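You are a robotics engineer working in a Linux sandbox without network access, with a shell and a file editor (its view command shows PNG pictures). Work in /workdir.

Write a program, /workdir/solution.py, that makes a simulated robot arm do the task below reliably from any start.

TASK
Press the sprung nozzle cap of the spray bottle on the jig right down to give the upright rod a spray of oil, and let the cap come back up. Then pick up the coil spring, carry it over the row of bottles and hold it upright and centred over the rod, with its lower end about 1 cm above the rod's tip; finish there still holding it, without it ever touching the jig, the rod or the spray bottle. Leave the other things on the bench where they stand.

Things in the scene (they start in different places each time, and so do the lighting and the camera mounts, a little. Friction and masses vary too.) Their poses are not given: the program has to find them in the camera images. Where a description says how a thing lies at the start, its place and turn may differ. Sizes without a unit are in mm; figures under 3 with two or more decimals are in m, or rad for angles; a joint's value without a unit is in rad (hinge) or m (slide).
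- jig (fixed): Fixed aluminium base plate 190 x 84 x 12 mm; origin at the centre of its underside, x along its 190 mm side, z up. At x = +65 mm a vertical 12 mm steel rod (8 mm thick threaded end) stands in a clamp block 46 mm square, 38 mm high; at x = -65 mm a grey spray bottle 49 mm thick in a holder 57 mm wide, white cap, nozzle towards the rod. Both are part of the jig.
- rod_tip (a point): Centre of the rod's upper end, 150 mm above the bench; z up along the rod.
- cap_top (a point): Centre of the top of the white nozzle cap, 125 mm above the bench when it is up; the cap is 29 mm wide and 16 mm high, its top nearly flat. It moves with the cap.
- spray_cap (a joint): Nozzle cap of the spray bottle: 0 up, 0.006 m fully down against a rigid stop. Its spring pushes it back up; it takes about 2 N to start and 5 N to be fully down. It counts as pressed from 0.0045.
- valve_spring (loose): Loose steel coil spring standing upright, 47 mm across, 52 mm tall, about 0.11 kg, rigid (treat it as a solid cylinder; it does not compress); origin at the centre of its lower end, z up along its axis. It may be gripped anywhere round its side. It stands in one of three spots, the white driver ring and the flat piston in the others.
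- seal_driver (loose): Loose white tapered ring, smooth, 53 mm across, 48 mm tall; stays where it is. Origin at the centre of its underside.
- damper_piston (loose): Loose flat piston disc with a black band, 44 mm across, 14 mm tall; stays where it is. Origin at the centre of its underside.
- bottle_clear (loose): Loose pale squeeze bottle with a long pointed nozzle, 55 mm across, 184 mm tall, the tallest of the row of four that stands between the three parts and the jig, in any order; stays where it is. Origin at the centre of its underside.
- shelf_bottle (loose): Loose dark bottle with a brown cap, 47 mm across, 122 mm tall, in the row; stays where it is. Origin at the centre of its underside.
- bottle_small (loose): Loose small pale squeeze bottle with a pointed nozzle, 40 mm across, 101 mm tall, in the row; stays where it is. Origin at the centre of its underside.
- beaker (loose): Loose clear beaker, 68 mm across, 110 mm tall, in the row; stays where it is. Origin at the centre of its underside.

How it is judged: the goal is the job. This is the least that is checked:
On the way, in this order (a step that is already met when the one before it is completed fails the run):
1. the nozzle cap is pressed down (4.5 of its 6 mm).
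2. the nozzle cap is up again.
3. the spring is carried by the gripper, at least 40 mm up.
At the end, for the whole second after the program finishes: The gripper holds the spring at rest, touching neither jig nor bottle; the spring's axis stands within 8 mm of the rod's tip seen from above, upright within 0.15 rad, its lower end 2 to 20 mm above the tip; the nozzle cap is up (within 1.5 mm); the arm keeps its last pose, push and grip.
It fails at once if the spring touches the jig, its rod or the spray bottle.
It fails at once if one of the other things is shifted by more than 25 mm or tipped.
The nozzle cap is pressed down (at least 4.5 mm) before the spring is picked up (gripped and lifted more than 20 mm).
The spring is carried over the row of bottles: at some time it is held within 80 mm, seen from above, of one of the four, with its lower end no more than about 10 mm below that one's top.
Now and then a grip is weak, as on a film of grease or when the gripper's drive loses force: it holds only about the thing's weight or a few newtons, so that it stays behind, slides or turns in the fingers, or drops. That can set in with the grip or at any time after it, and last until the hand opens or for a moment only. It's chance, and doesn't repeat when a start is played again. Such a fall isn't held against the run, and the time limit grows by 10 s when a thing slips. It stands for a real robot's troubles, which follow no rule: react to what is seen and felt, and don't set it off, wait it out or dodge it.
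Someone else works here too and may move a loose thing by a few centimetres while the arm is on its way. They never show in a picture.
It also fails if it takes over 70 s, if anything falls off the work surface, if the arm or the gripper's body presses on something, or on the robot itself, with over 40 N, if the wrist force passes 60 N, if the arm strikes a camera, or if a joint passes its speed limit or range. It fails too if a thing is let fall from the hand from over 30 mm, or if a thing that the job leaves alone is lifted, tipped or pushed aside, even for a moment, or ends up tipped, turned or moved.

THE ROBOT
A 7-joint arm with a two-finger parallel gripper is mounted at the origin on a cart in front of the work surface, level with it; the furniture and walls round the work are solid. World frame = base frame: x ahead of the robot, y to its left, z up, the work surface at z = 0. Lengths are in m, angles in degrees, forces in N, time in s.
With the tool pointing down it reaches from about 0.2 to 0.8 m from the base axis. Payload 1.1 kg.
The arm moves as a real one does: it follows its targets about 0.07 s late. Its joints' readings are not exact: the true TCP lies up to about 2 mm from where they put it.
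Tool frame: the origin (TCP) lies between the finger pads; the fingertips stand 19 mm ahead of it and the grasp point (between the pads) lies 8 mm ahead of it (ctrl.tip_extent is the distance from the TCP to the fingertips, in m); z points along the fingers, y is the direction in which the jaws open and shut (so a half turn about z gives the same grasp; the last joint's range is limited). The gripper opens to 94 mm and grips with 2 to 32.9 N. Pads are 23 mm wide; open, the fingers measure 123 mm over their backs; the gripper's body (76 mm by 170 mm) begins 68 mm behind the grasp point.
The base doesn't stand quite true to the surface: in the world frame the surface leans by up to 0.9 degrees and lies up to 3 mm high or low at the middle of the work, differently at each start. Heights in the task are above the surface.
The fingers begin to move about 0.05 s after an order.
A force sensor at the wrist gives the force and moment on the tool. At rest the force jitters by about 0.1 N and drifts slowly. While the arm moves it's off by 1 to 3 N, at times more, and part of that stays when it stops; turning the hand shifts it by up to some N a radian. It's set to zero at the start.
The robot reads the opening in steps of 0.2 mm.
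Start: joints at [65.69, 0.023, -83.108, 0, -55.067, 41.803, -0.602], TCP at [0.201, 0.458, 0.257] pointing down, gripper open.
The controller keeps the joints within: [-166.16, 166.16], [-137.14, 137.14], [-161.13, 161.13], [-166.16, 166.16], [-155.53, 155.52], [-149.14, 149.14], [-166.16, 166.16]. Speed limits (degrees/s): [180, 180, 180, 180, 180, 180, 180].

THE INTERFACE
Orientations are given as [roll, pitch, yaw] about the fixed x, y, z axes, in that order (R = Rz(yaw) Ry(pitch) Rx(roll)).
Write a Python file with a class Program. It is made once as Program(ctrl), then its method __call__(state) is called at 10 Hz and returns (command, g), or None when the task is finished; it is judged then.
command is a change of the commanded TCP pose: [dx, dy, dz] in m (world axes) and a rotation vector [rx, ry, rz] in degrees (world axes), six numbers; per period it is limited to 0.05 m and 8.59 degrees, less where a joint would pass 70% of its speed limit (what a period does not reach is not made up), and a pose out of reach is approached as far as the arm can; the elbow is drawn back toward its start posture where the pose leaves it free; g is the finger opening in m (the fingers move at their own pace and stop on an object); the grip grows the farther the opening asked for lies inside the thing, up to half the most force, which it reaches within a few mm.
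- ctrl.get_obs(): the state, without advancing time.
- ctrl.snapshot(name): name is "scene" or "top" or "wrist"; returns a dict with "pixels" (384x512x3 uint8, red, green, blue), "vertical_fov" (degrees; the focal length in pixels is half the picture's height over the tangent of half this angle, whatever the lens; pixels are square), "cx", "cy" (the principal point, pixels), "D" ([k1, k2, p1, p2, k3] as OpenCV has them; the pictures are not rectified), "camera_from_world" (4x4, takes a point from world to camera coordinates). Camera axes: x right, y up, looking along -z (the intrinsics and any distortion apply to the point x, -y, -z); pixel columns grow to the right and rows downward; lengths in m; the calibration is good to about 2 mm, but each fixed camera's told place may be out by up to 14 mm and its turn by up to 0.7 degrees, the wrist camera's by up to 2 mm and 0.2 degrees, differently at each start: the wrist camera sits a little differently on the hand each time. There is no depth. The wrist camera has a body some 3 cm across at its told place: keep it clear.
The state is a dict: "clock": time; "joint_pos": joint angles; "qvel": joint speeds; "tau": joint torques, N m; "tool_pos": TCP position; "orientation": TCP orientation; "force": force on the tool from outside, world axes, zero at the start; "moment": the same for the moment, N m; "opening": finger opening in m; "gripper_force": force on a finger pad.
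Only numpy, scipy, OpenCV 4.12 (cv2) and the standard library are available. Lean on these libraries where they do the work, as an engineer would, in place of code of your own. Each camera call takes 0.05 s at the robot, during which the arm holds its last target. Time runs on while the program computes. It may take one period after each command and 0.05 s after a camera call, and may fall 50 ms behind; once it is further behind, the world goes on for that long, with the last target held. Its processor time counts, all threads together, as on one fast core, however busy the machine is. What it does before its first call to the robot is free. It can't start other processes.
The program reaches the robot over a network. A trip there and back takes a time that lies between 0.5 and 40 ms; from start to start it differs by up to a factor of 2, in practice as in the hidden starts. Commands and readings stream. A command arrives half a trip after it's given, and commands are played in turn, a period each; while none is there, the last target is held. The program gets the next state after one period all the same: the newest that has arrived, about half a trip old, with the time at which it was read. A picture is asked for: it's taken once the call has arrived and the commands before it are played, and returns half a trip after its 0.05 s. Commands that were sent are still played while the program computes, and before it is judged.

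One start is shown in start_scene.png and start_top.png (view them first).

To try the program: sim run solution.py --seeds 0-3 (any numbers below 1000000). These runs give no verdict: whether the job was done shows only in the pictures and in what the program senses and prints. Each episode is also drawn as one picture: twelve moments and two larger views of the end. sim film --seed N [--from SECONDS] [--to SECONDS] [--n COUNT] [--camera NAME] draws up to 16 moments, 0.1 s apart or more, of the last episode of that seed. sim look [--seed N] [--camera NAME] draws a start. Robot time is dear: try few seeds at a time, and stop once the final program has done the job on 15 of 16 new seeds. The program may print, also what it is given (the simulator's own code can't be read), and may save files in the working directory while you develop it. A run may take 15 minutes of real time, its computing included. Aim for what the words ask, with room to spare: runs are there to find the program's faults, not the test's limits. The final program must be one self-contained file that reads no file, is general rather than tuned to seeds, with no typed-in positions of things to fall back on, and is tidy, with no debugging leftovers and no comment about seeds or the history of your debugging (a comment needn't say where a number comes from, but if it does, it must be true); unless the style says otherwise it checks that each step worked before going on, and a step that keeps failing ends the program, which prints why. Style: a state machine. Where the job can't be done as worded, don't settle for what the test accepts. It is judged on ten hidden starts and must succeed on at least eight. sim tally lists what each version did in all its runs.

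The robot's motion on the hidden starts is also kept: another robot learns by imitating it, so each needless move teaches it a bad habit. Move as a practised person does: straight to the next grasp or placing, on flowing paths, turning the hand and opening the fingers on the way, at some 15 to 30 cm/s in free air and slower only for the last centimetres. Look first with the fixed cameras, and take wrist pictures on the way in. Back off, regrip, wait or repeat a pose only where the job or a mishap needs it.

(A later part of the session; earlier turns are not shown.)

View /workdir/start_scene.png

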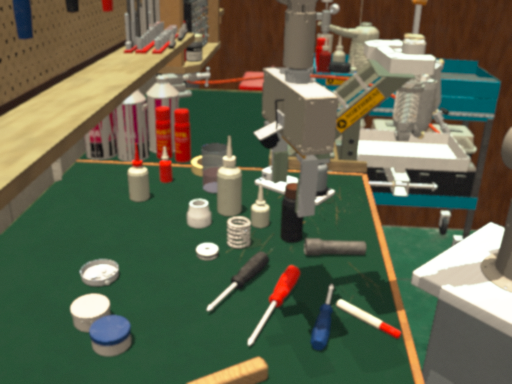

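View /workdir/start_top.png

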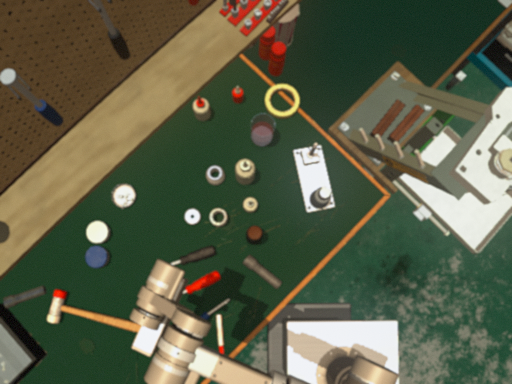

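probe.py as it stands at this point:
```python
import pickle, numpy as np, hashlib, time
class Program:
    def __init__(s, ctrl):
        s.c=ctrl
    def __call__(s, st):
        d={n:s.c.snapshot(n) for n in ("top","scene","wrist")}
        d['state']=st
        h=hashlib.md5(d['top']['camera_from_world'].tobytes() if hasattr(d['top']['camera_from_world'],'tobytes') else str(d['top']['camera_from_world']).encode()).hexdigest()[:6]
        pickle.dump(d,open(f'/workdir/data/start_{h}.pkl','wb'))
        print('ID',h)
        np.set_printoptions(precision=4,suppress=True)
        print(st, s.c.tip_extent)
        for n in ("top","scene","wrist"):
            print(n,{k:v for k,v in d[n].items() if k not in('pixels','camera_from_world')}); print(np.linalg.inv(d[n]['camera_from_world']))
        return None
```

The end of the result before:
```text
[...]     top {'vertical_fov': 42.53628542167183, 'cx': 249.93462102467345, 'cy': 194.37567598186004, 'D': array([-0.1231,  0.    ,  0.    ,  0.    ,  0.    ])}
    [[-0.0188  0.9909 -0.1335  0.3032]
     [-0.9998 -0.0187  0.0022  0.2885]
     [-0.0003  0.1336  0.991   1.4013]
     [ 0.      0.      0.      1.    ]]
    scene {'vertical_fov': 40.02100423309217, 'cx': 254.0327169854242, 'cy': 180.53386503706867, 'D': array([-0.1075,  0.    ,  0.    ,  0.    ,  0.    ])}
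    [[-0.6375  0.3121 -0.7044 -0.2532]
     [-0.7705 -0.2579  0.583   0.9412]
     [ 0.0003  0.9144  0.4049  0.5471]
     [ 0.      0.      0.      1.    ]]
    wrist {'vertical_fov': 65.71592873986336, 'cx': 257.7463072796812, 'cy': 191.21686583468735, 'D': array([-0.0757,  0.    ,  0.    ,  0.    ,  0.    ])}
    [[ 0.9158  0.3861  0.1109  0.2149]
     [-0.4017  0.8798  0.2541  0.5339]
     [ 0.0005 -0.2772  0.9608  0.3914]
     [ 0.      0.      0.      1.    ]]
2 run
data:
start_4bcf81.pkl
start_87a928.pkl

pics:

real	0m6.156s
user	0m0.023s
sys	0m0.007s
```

```bash
cd /workdir; sim run probe.py --seeds 2-15 | grep -E "^seed|ID" | paste - - | tee ids.txt; mv data/start_4bcf81.pkl data/s0.pkl; mv data/start_87a928.pkl data/s1.pkl; awk '{gsub(":","",$2); system("mv data/start_"$NF".pkl data/s"$2".pkl")}' ids.txt
cat > mont.py <<'E'
import pickle,numpy as np,cv2
D=[pickle.load(open(f'data/s{i}.pkl','rb')) for i in range(16)]
for n in('top','scene','wrist'):
    ims=[d[n]['pixels'][...,::-1] for d in D[:12]]
    cv2.imwrite(f'm_{n}.png',np.vstack([np.hstack(ims[i*4:i*4+4]) for i in range(3)]))
E
python3 mont.py
```

View /workdir/m_top.png

View /workdir/m_scene.png

View /workdir/m_wrist.png

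```text
seed 2: ran (1.47 s)	    ID 5c69fe
seed 3: ran (1.47 s)	    ID 5e9115
seed 4: ran (1.47 s)	    ID cda76d
seed 5: ran (1.47 s)	    ID 1b616f
seed 6: ran (1.47 s)	    ID c54d5e
seed 7: ran (1.47 s)	    ID 89ecba
seed 8: ran (1.47 s)	    ID 9e593f
seed 9: ran (1.47 s)	    ID 2b5e08
seed 10: ran (1.47 s)	    ID de5fb1
seed 11: ran (1.46 s)	    ID 6f5ac2
seed 12: ran (1.47 s)	    ID e66c10
seed 13: ran (1.47 s)	    ID bad2c5
seed 14: ran (1.47 s)	    ID 3b8a99
seed 15: ran (1.47 s)	    ID 3920f5
```

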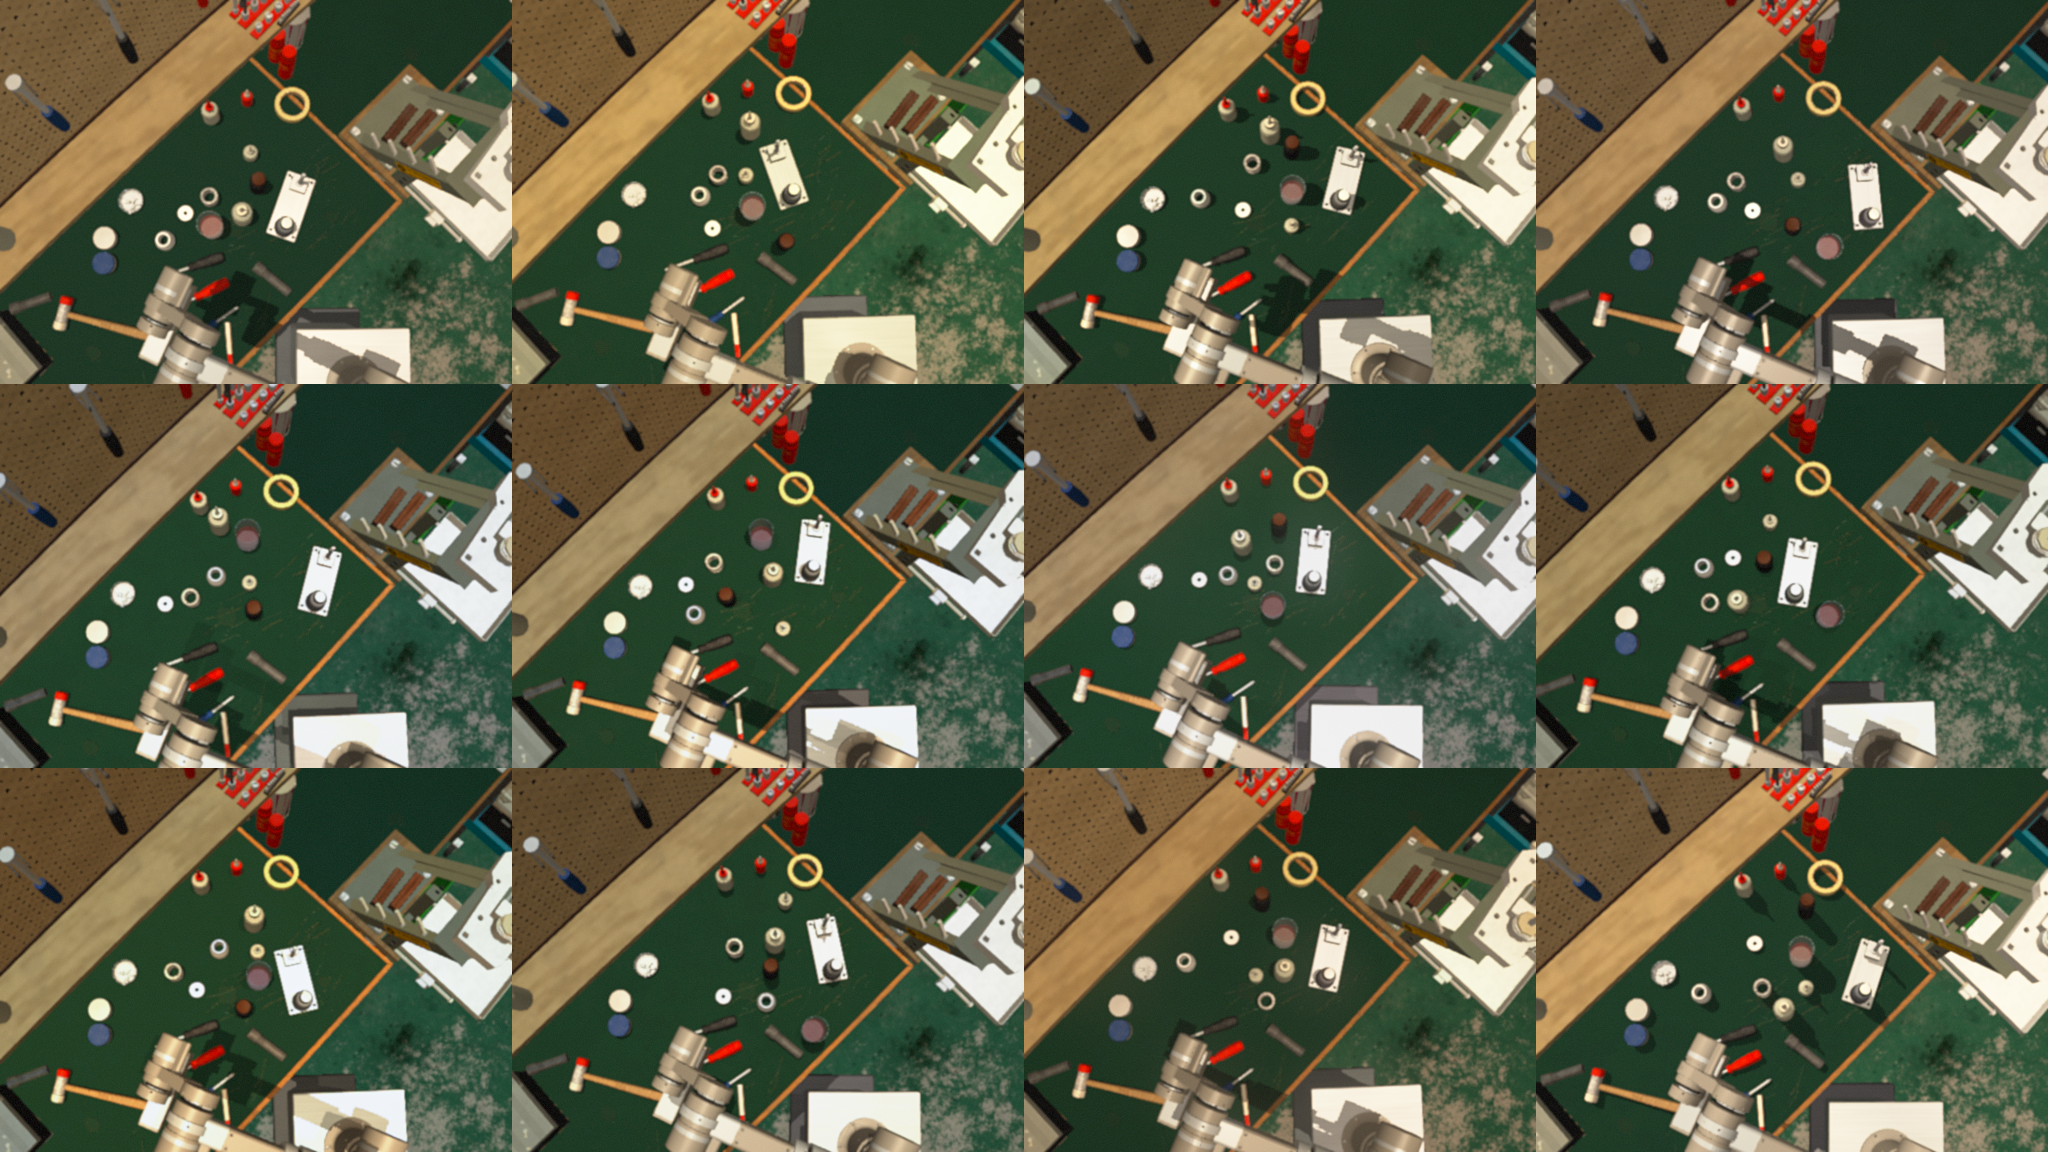

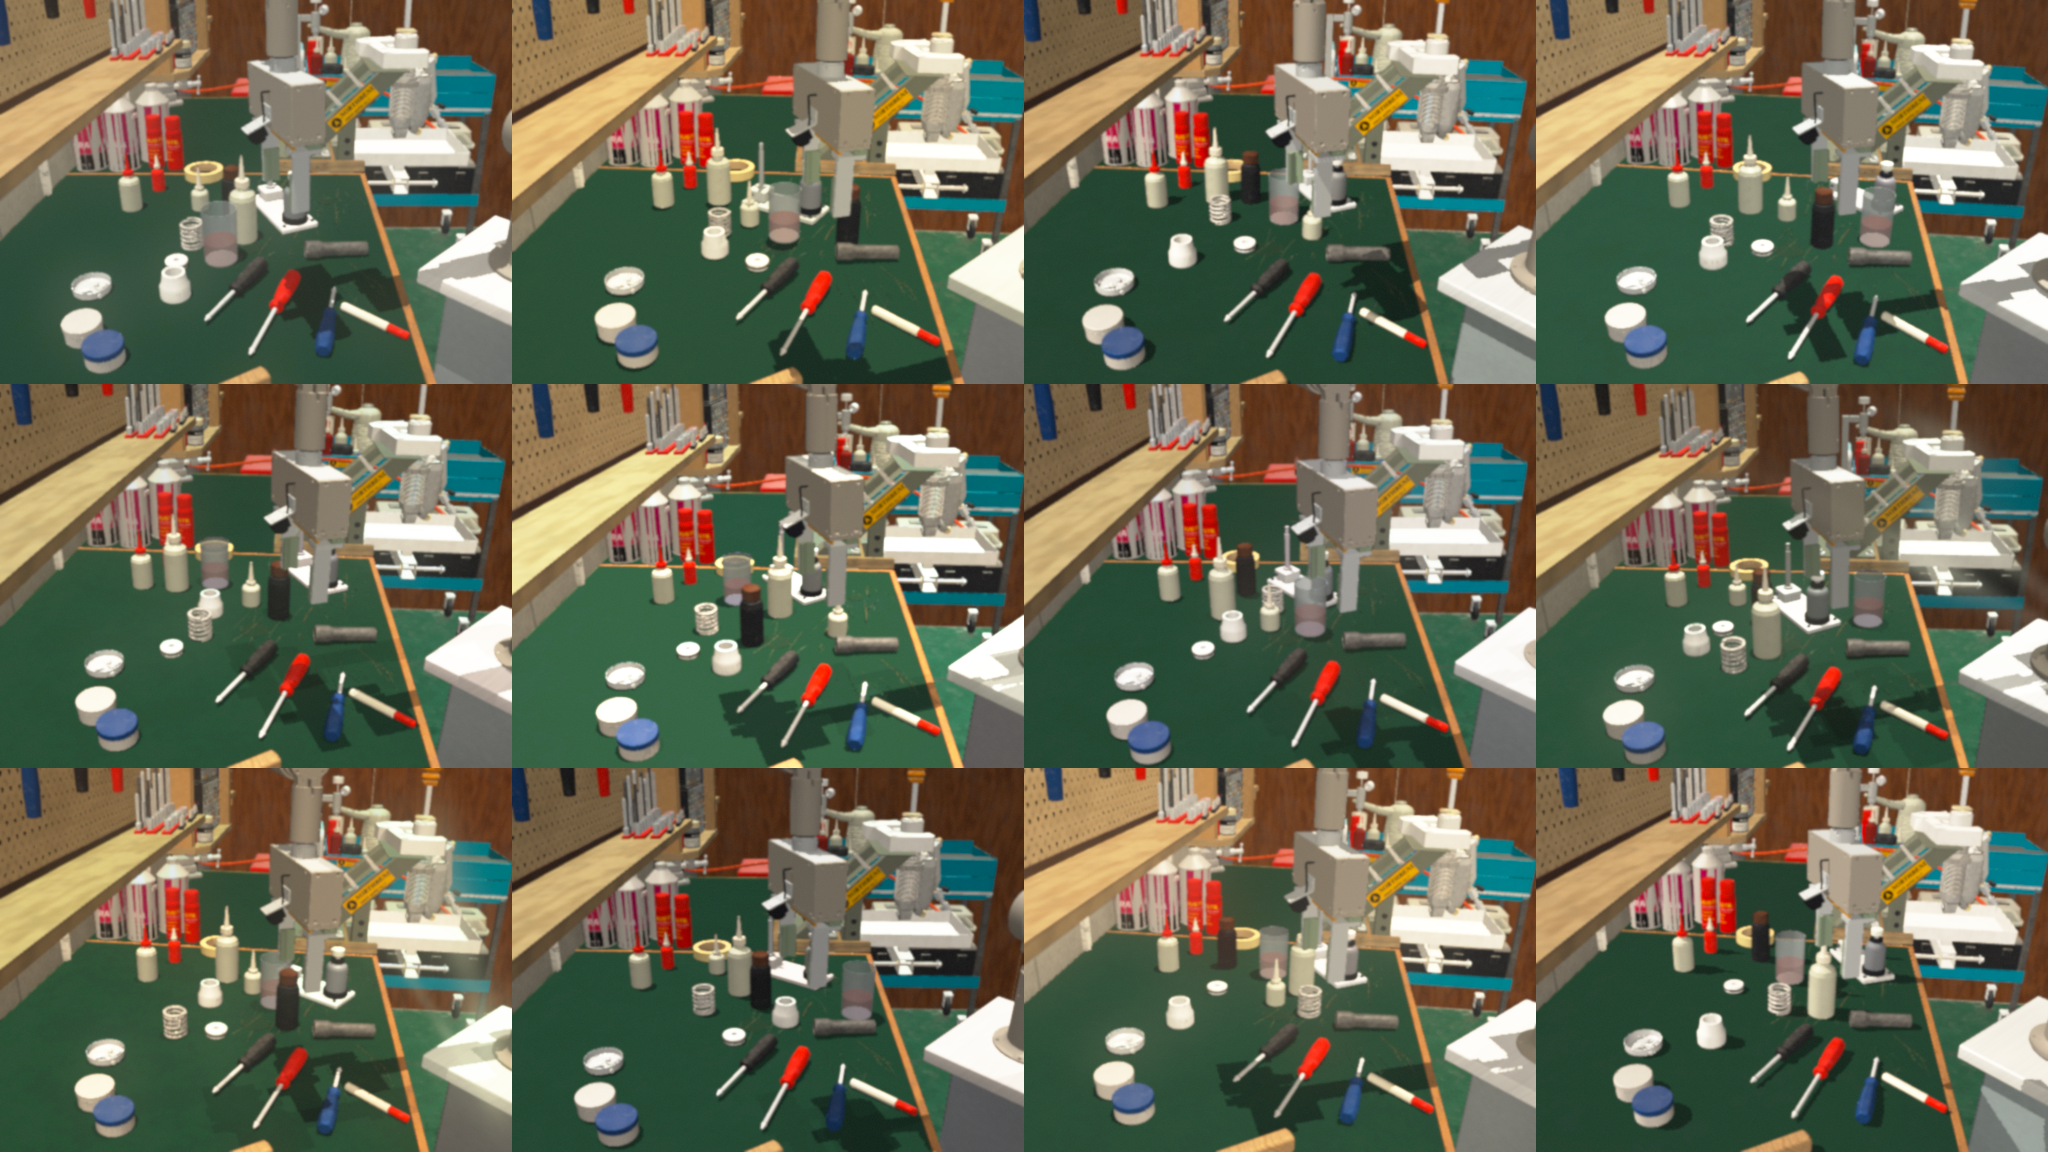

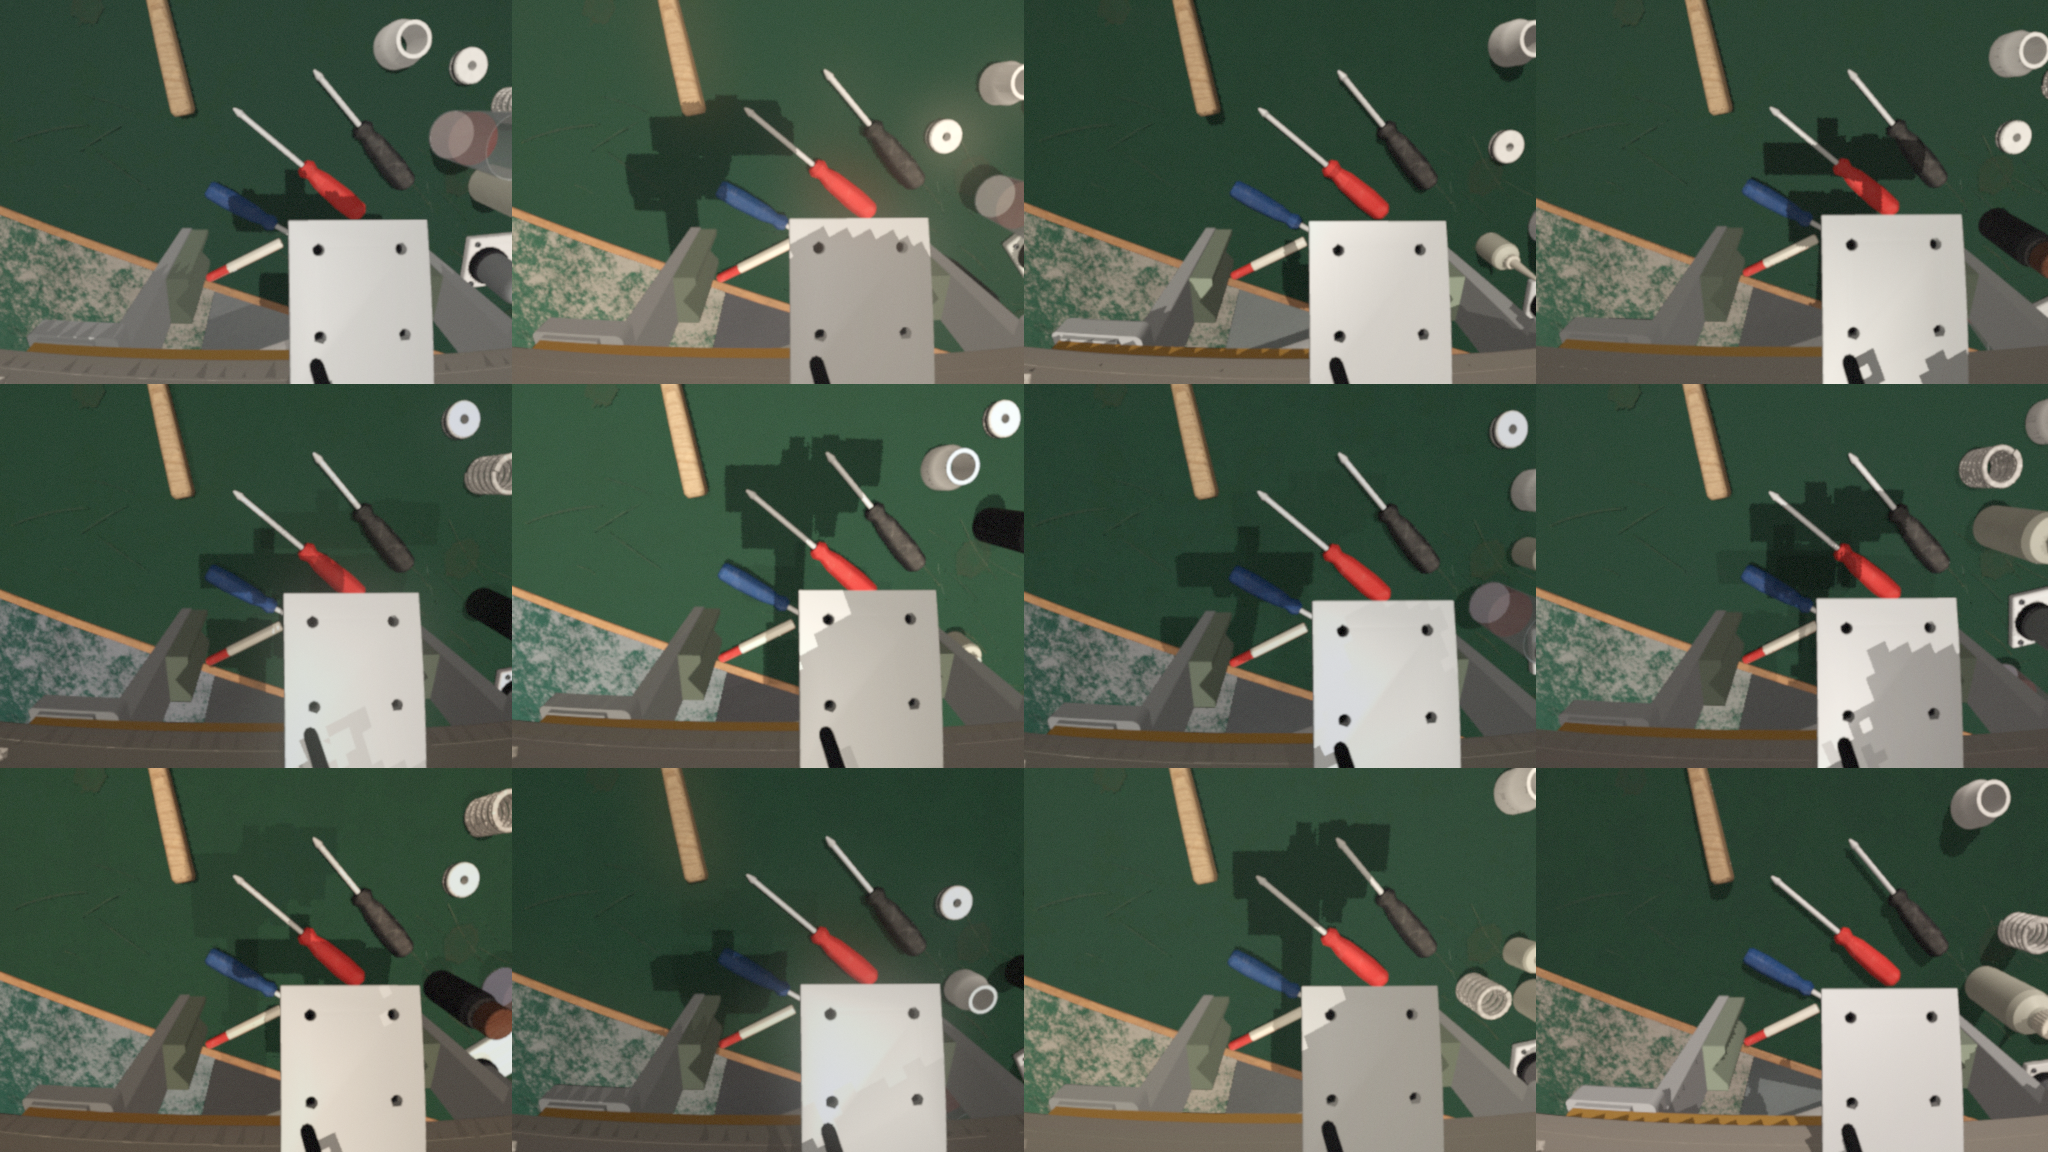

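```bash
cd /workdir; cat > dev.py <<'E'
import pickle,numpy as np,cv2
np.set_printoptions(precision=4,suppress=True,linewidth=150)
def load(i): return pickle.load(open(f'data/s{i}.pkl','rb'))
def proj(s,P):
    T=np.array(s['camera_from_world']);P=np.asarray(P,float)
    q=(P@T[:3,:3].T+T[:3,3])*[1,-1,-1]
    f=192/np.tan(np.radians(s['vertical_fov'])/2)
    x=q[...,:2]/q[...,2:];r=(x**2).sum(-1,keepdims=True)
    return x*(1+s['D'][0]*r)*f+[s['cx'],s['cy']]
def ortho(s,z,x0,x1,y0,y1,res=.001):
    X,Y=np.meshgrid(np.arange(x1,x0,-res),np.arange(y1,y0,-res),indexing='ij')
    uv=proj(s,np.stack([X,Y,0*X+z],-1)).astype(np.float32)
    return cv2.remap(s['pixels'],uv[...,0],uv[...,1],cv2.INTER_CUBIC)
E
python3 -c "
from dev import *
ims=[]
for i in range(16):
    im=ortho(load(i)['top'],.04,.25,.85,0,.7).copy()
    for k in range(7): cv2.line(im,(0,50+100*k),(10,50+100*k),(255,255,0)); cv2.putText(im,'%.1f'%(.8-.1*k),(12,54+100*k),0,.4,(255,255,0)); cv2.putText(im,'|%.1f'%(.7-.1*k),(100*k,12),0,.4,(255,255,0))
    ims.append(im[...,::-1])
cv2.imwrite('a.png',np.vstack([np.hstack(ims[i*3:i*3+3]) for i in range(2)]))
cv2.imwrite('b.png',np.vstack([np.hstack(ims[10+i*3:10+i*3+3]) for i in range(2)]))
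from scipy.spatial.transform import Rotation as R
d=load(0);s=d['state'];Rt=R.from_euler('xyz',s['orientation'],degrees=True).as_matrix();W=np.linalg.inv(d['wrist']['camera_from_world'])
print(Rt.T@(W[:3,3]-s['tool_pos']),Rt.T@W[:3,:3],Rt)
"
```

View /workdir/a.png

View /workdir/b.png

```text
[-0.0754  0.0179 -0.1349] [[-0.0005 -0.9613 -0.2755]
 [-1.      0.0003  0.0008]
 [-0.0007  0.2755 -0.9613]] [[-0.4021 -0.9156 -0.0008]
 [-0.9156  0.4021 -0.0016]
 [ 0.0018  0.0001 -1.    ]]
```

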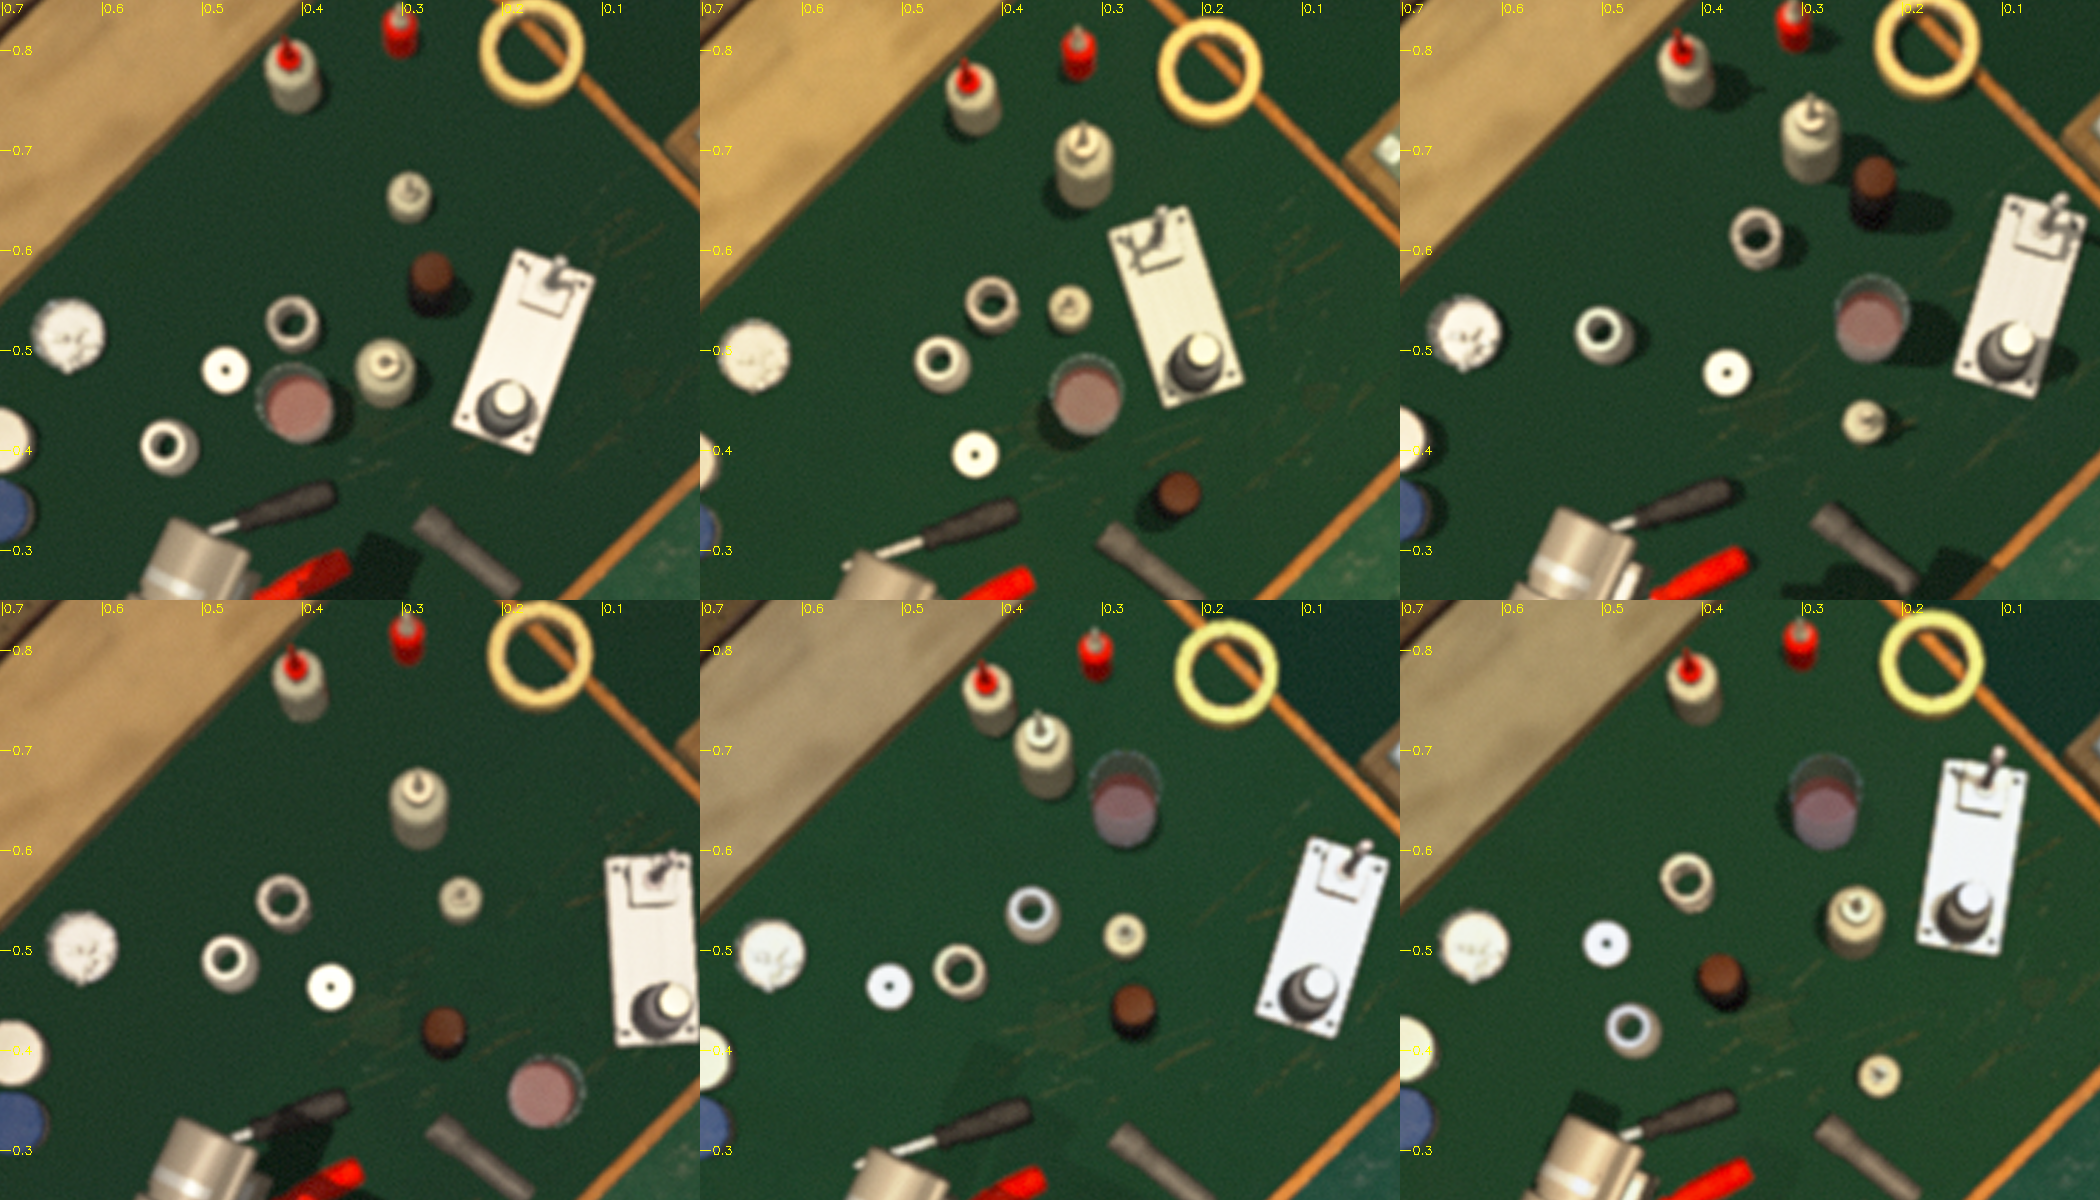

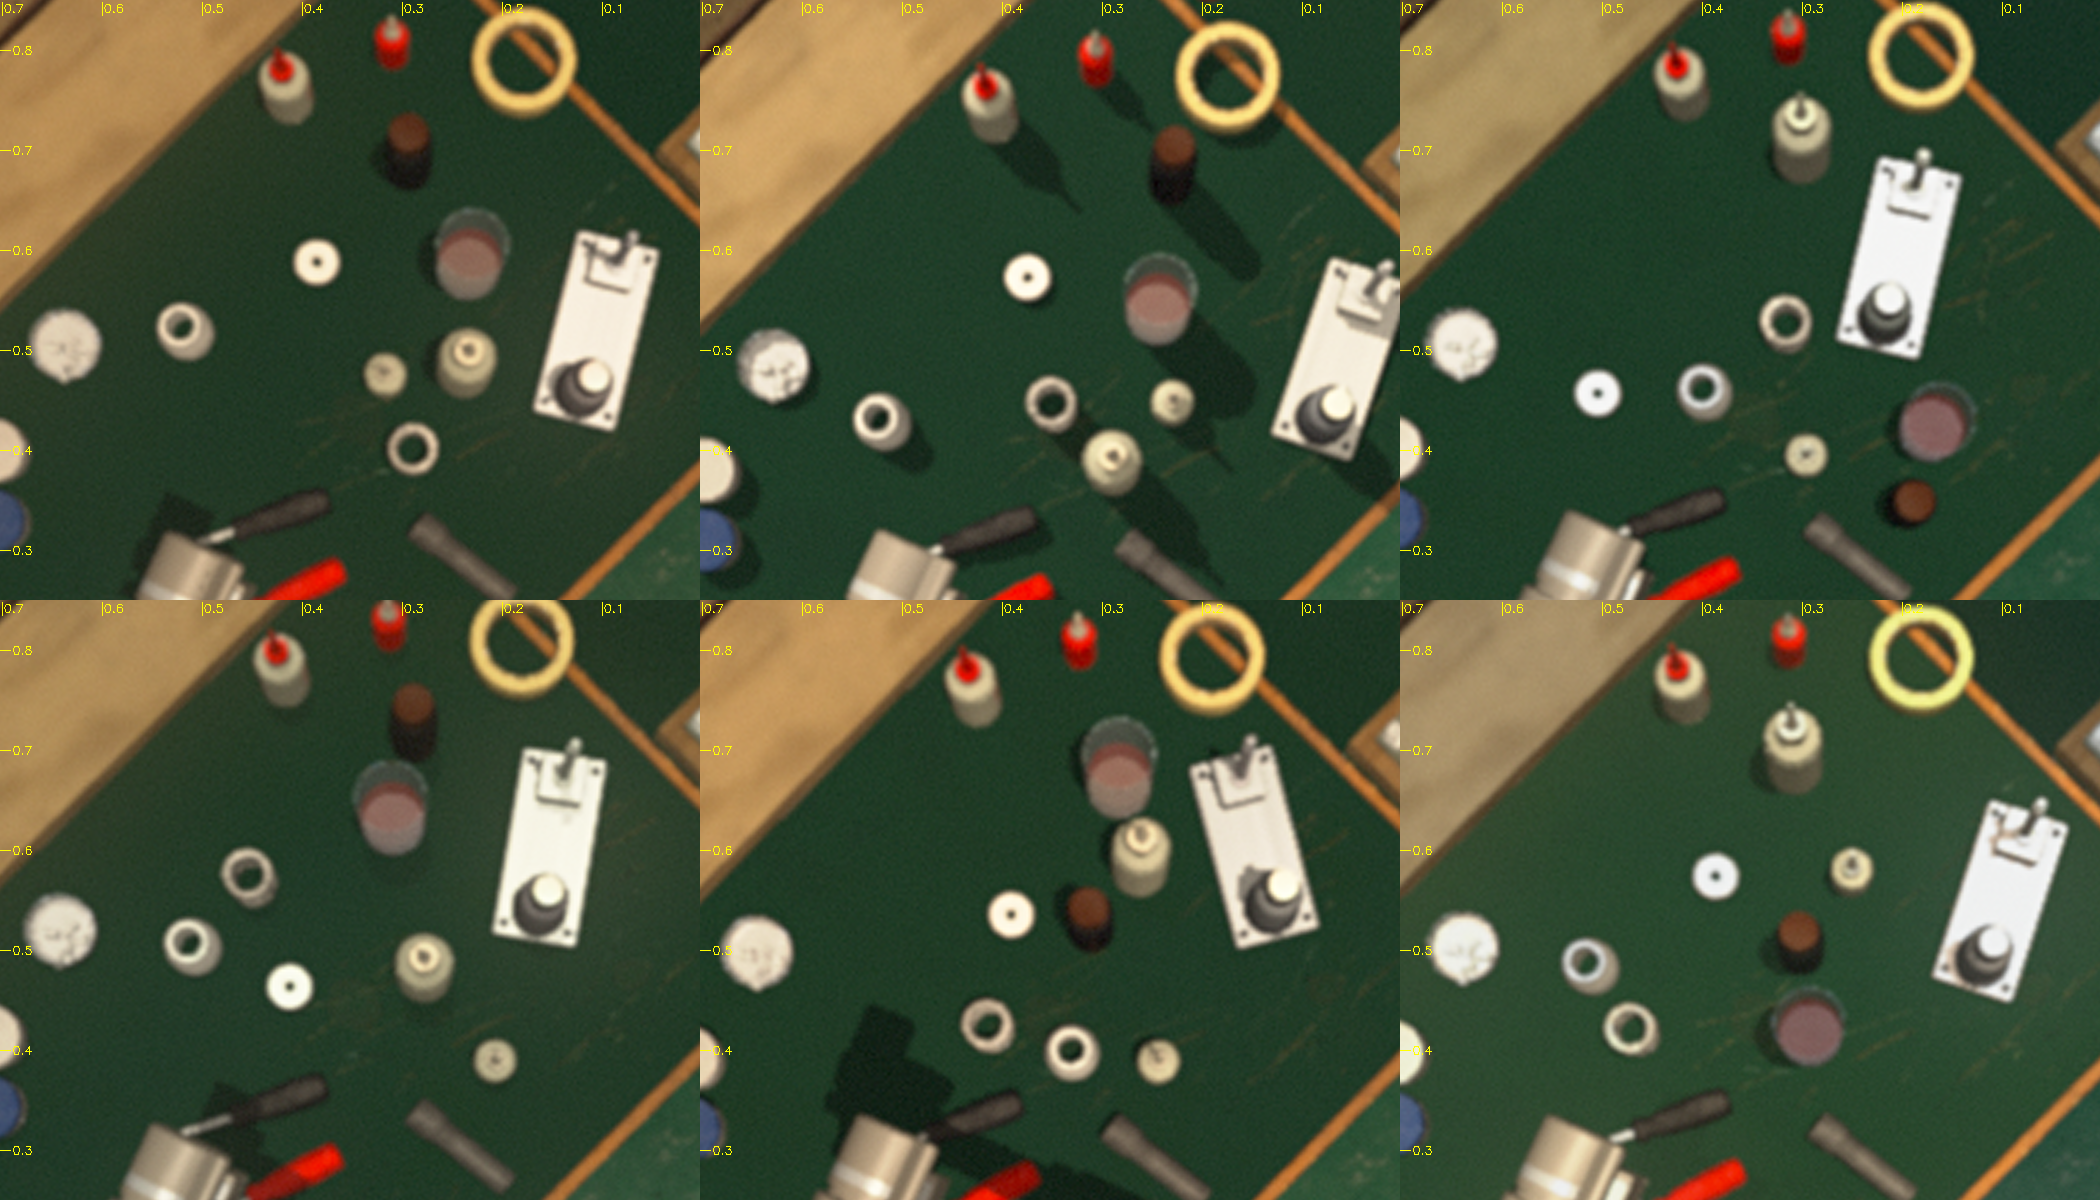

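```bash
cd /workdir; python3 -c "
from dev import *
d=load(8)
a=cv2.resize(d['scene']['pixels'],None,fx=4,fy=4,interpolation=cv2.INTER_CUBIC)
from scipy.spatial.transform import Rotation as R
s=d['state'];Rt=R.from_euler('xyz',s['orientation'],degrees=True).as_matrix()
import itertools
P=np.array(list(itertools.product([-.038,.038],[-.085,.085],[-.06,-.16]))+[[0,0,0],[-.0754,.0179,-.1349]]+list(itertools.product([-.0115,.0115],[-.0615,.0615,.047,-.047],[.019])))@Rt.T+s['tool_pos']
for u in proj(d['scene'],P): cv2.circle(a,tuple(((u+.5)*4).astype(int)),3,(255,0,255),-1)
cv2.imwrite('a.png',a[:1300,:1700,::-1])
cv2.imwrite('b.png',cv2.resize(d['top']['pixels'],None,fx=4,fy=4,interpolation=cv2.INTER_CUBIC)[:,:1700,::-1])
"
```

View /workdir/a.png

View /workdir/b.png

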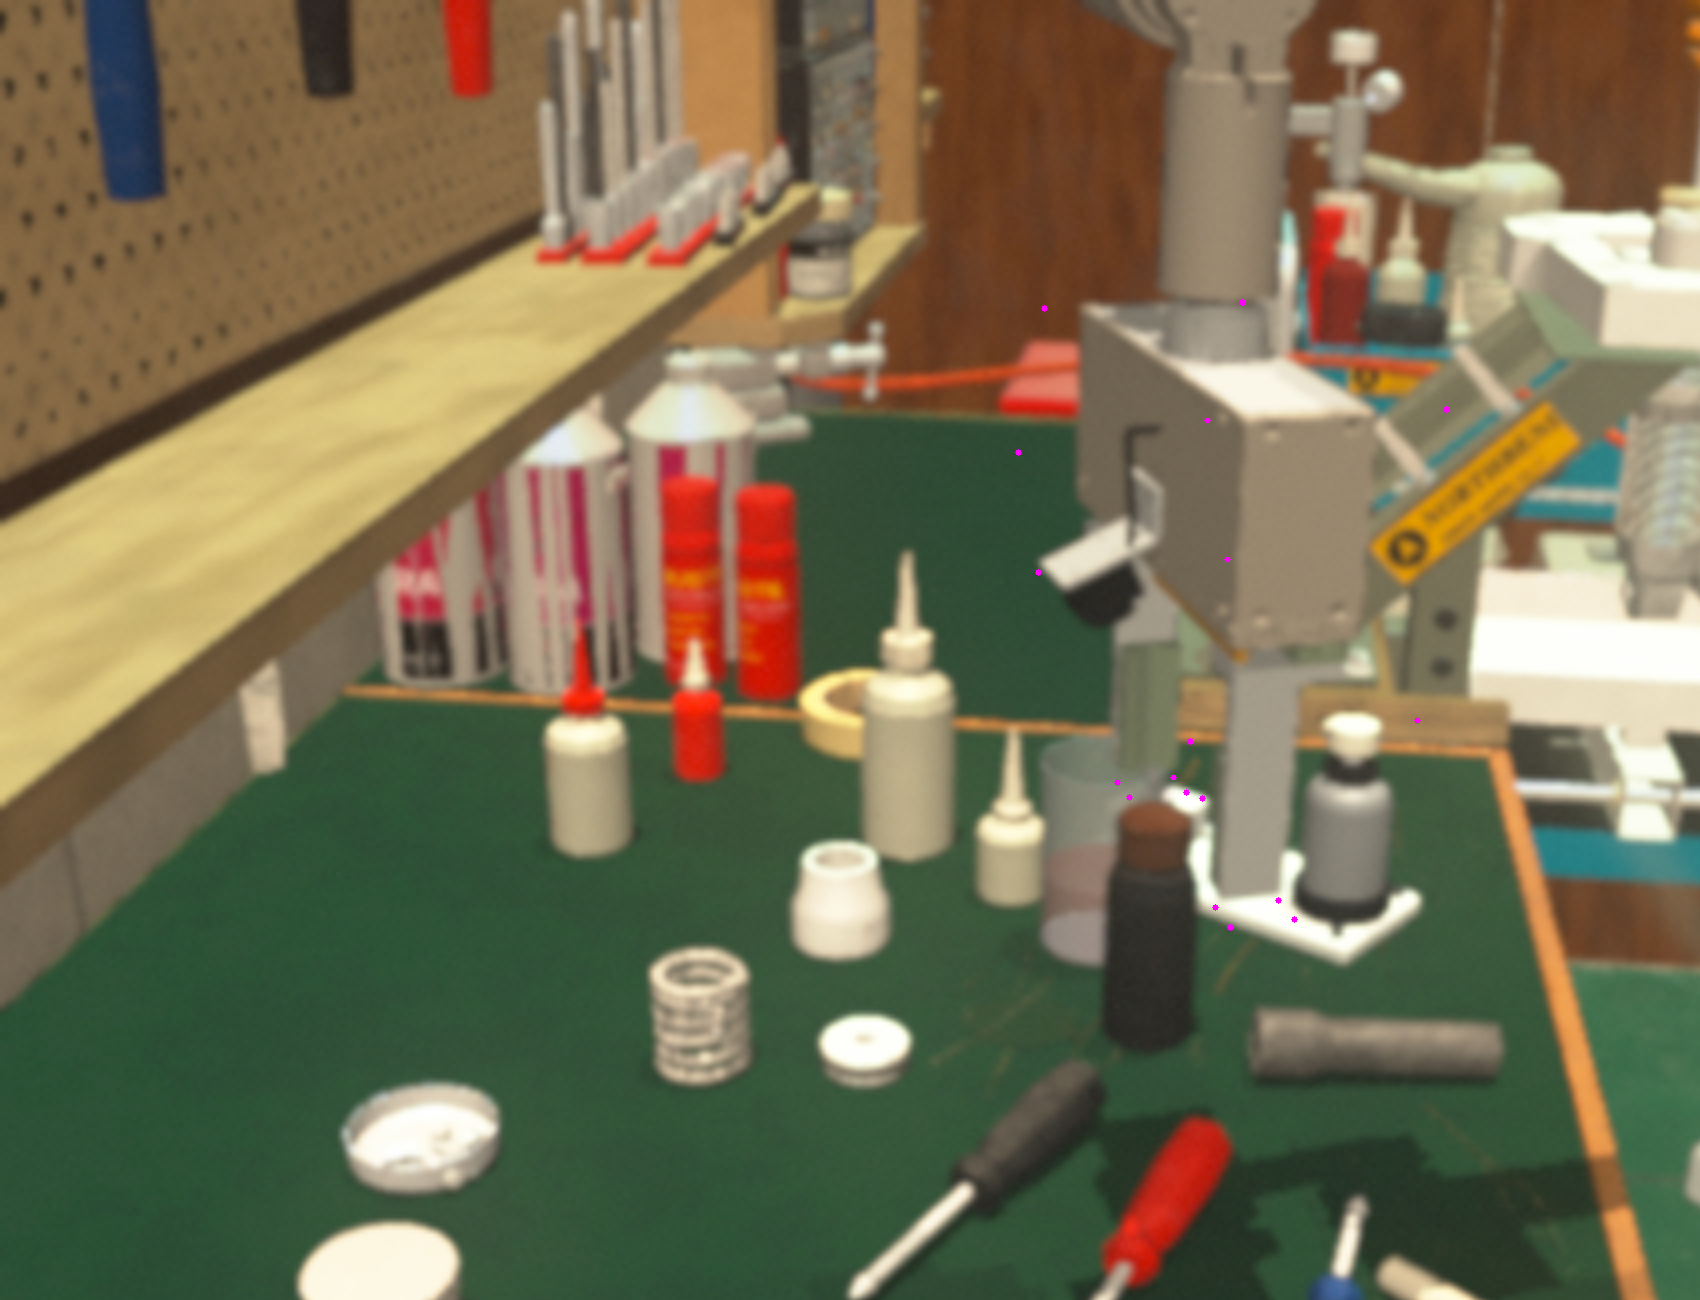

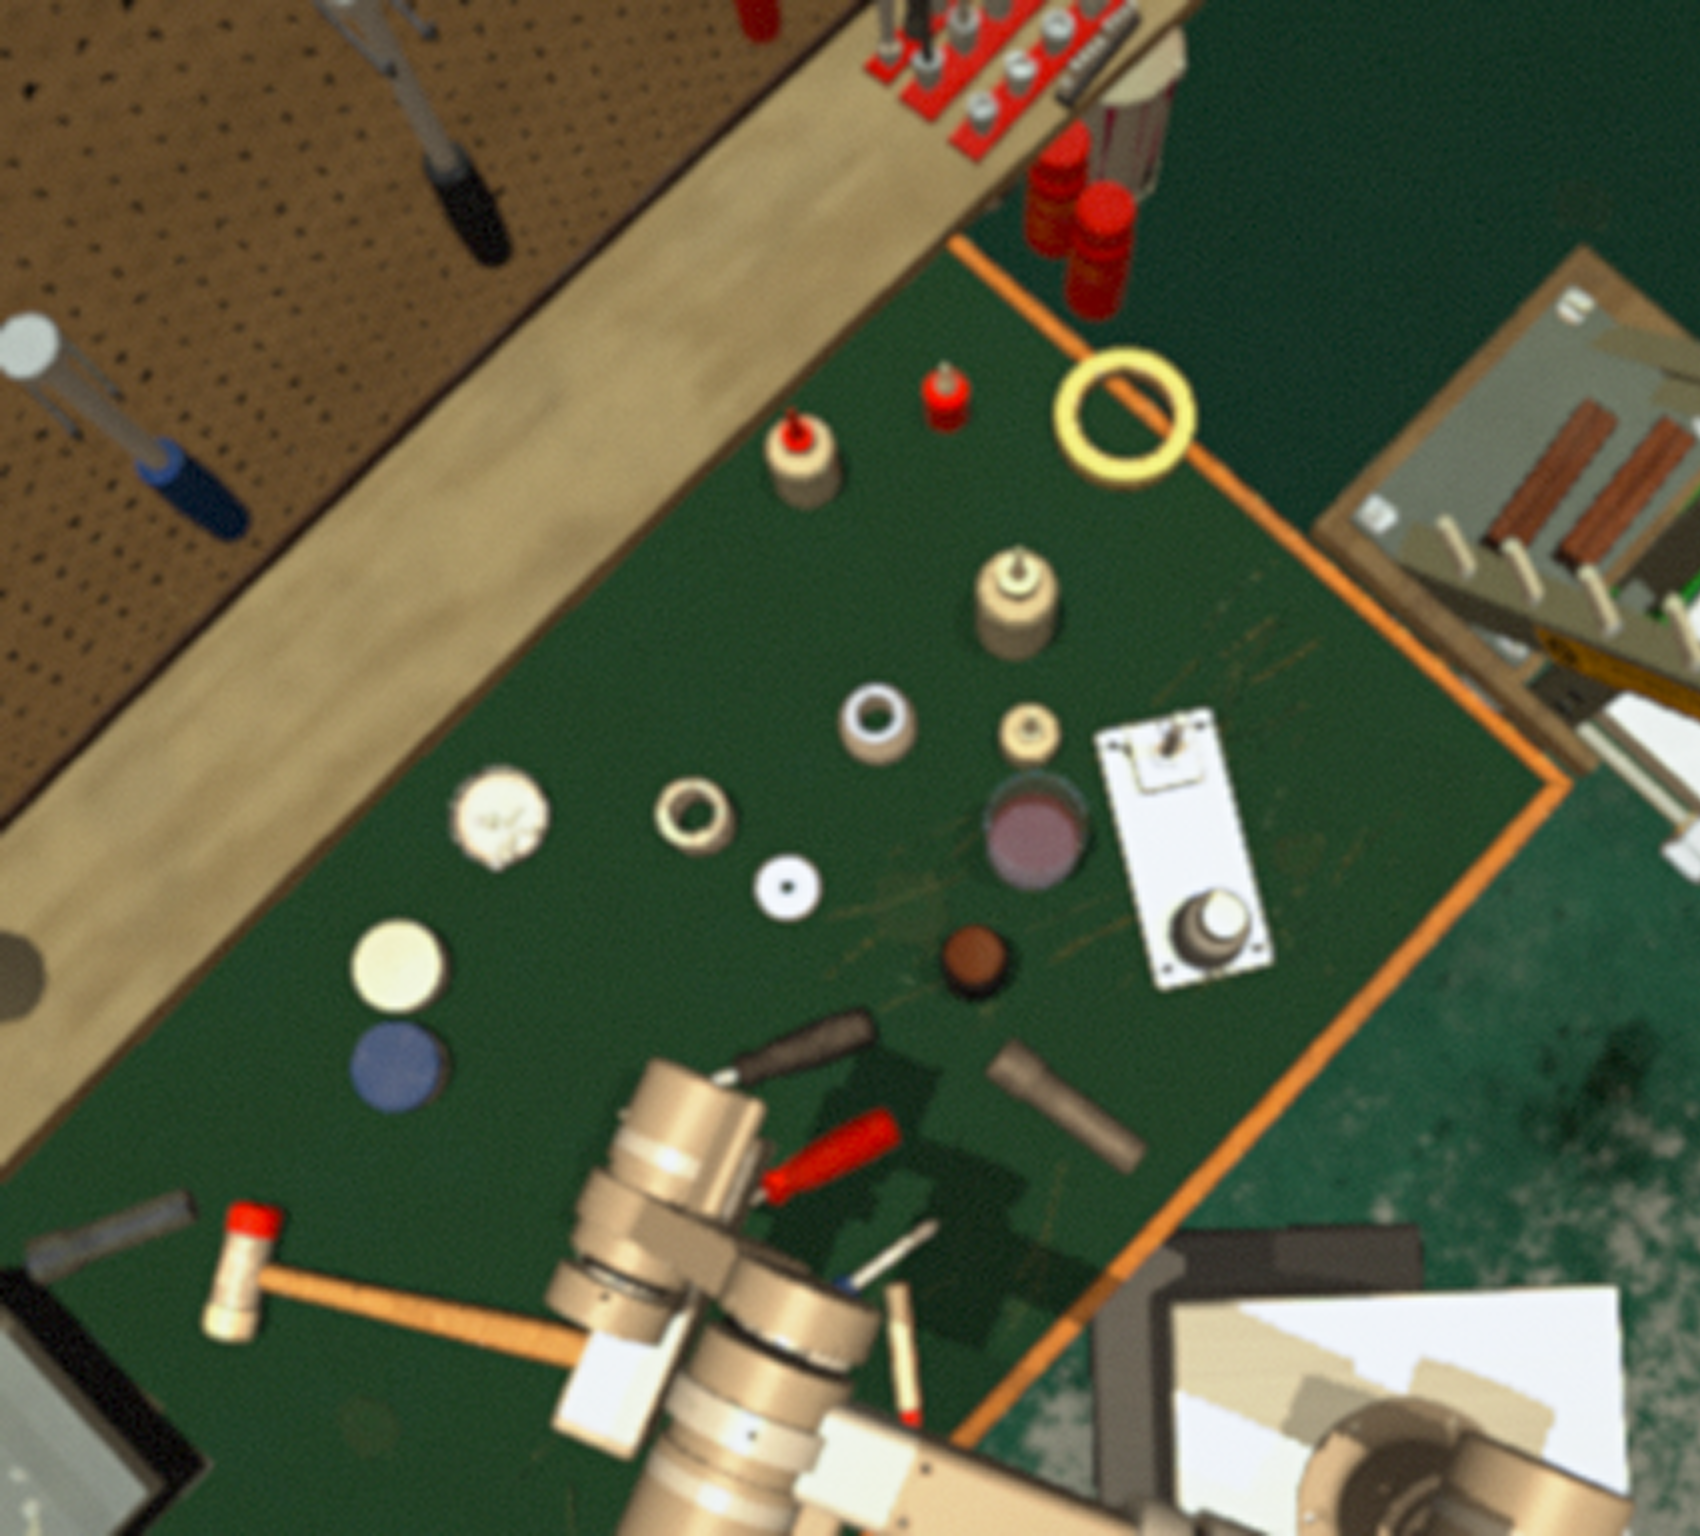

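```bash
cd /workdir; cat >> dev.py <<'E'
def ray(s,uv):
    f=192/np.tan(np.radians(s['vertical_fov'])/2)
    K=np.array([[f,0,s['cx']],[0,f,s['cy']],[0,0,1]])
    x=cv2.undistortPoints(np.array(uv,float).reshape(-1,1,2),K,np.array(s['D']))[:,0]
    W=np.linalg.inv(s['camera_from_world'])
    d=np.c_[x[:,0],-x[:,1],-np.ones(len(x))]@W[:3,:3].T
    return W[:3,3],d/np.linalg.norm(d,axis=1,keepdims=True)
def tri(*obs):
    A=0;b=0
    for s,uv in obs:
        o,d=ray(s,uv);M=np.eye(3)-np.outer(d[0],d[0]);A=A+M;b=b+M@o
    return np.linalg.solve(A,b)
E
python3 -c "
from dev import *
from scipy.spatial.transform import Rotation as R
d=load(8)
o,r=ray(d['scene'],np.array([[0,805],[690,285]])/4);n=np.cross(*r)
o2,r2=ray(d['top'],np.array([[0,1172],[500,660],[950,222]])/4)
for q in r2: print(o2+q*((o-o2)@n)/(q@n))
s=d['state'];Rt=R.from_euler('xyz',s['orientation'],degrees=True).as_matrix()
for a,b in (((1057,585),(281,218)),((1040,560),(419,218))):
  print(Rt.T@(tri((d['scene'],np.array(a)/4),(d['wrist'],b))-s['tool_pos']))
o,r=ray(d['scene'],np.array([[1057,585],[1040,560],[1100,628],[1065,600],[1135,610]])/4)
o=Rt.T@(o-s['tool_pos']);r=r@Rt
for y in(-.012,0,.012): print(y,o+r*((y-o[1])/r[:,1:2]))
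o2,r2=ray(d['top'],np.array([[655,1060],[765,1105]])/4)
for z in(.55,.6): print((o2+r2*(z-o2[2])/r2[:,2:]-s['tool_pos'])@Rt)
"
```

```text
[0.2613 0.8347 0.3356]
[0.5453 0.5509 0.3371]
[0.8048 0.2876 0.3404]
[-0.0586  0.0138 -0.0881]
[-0.0583 -0.0093 -0.0893]
-0.012 [[-0.0519 -0.012  -0.0789]
 [-0.0582 -0.012  -0.0883]
 [-0.036  -0.012  -0.0622]
 [-0.0489 -0.012  -0.0733]
 [-0.0235 -0.012  -0.0678]]
0 [[-0.0556  0.     -0.0831]
 [-0.0617  0.     -0.0922]
 [-0.0399  0.     -0.0666]
 [-0.0526  0.     -0.0775]
 [-0.0276  0.     -0.0722]]
0.012 [[-0.0592  0.012  -0.0872]
 [-0.0652  0.012  -0.0962]
 [-0.0438  0.012  -0.0711]
 [-0.0563  0.012  -0.0818]
 [-0.0318  0.012  -0.0765]]
[[-0.0159 -0.1102 -0.2934]
 [ 0.0368 -0.1105 -0.2933]]
[[-0.0077 -0.1116 -0.3434]
 [ 0.042  -0.1119 -0.3433]]
```

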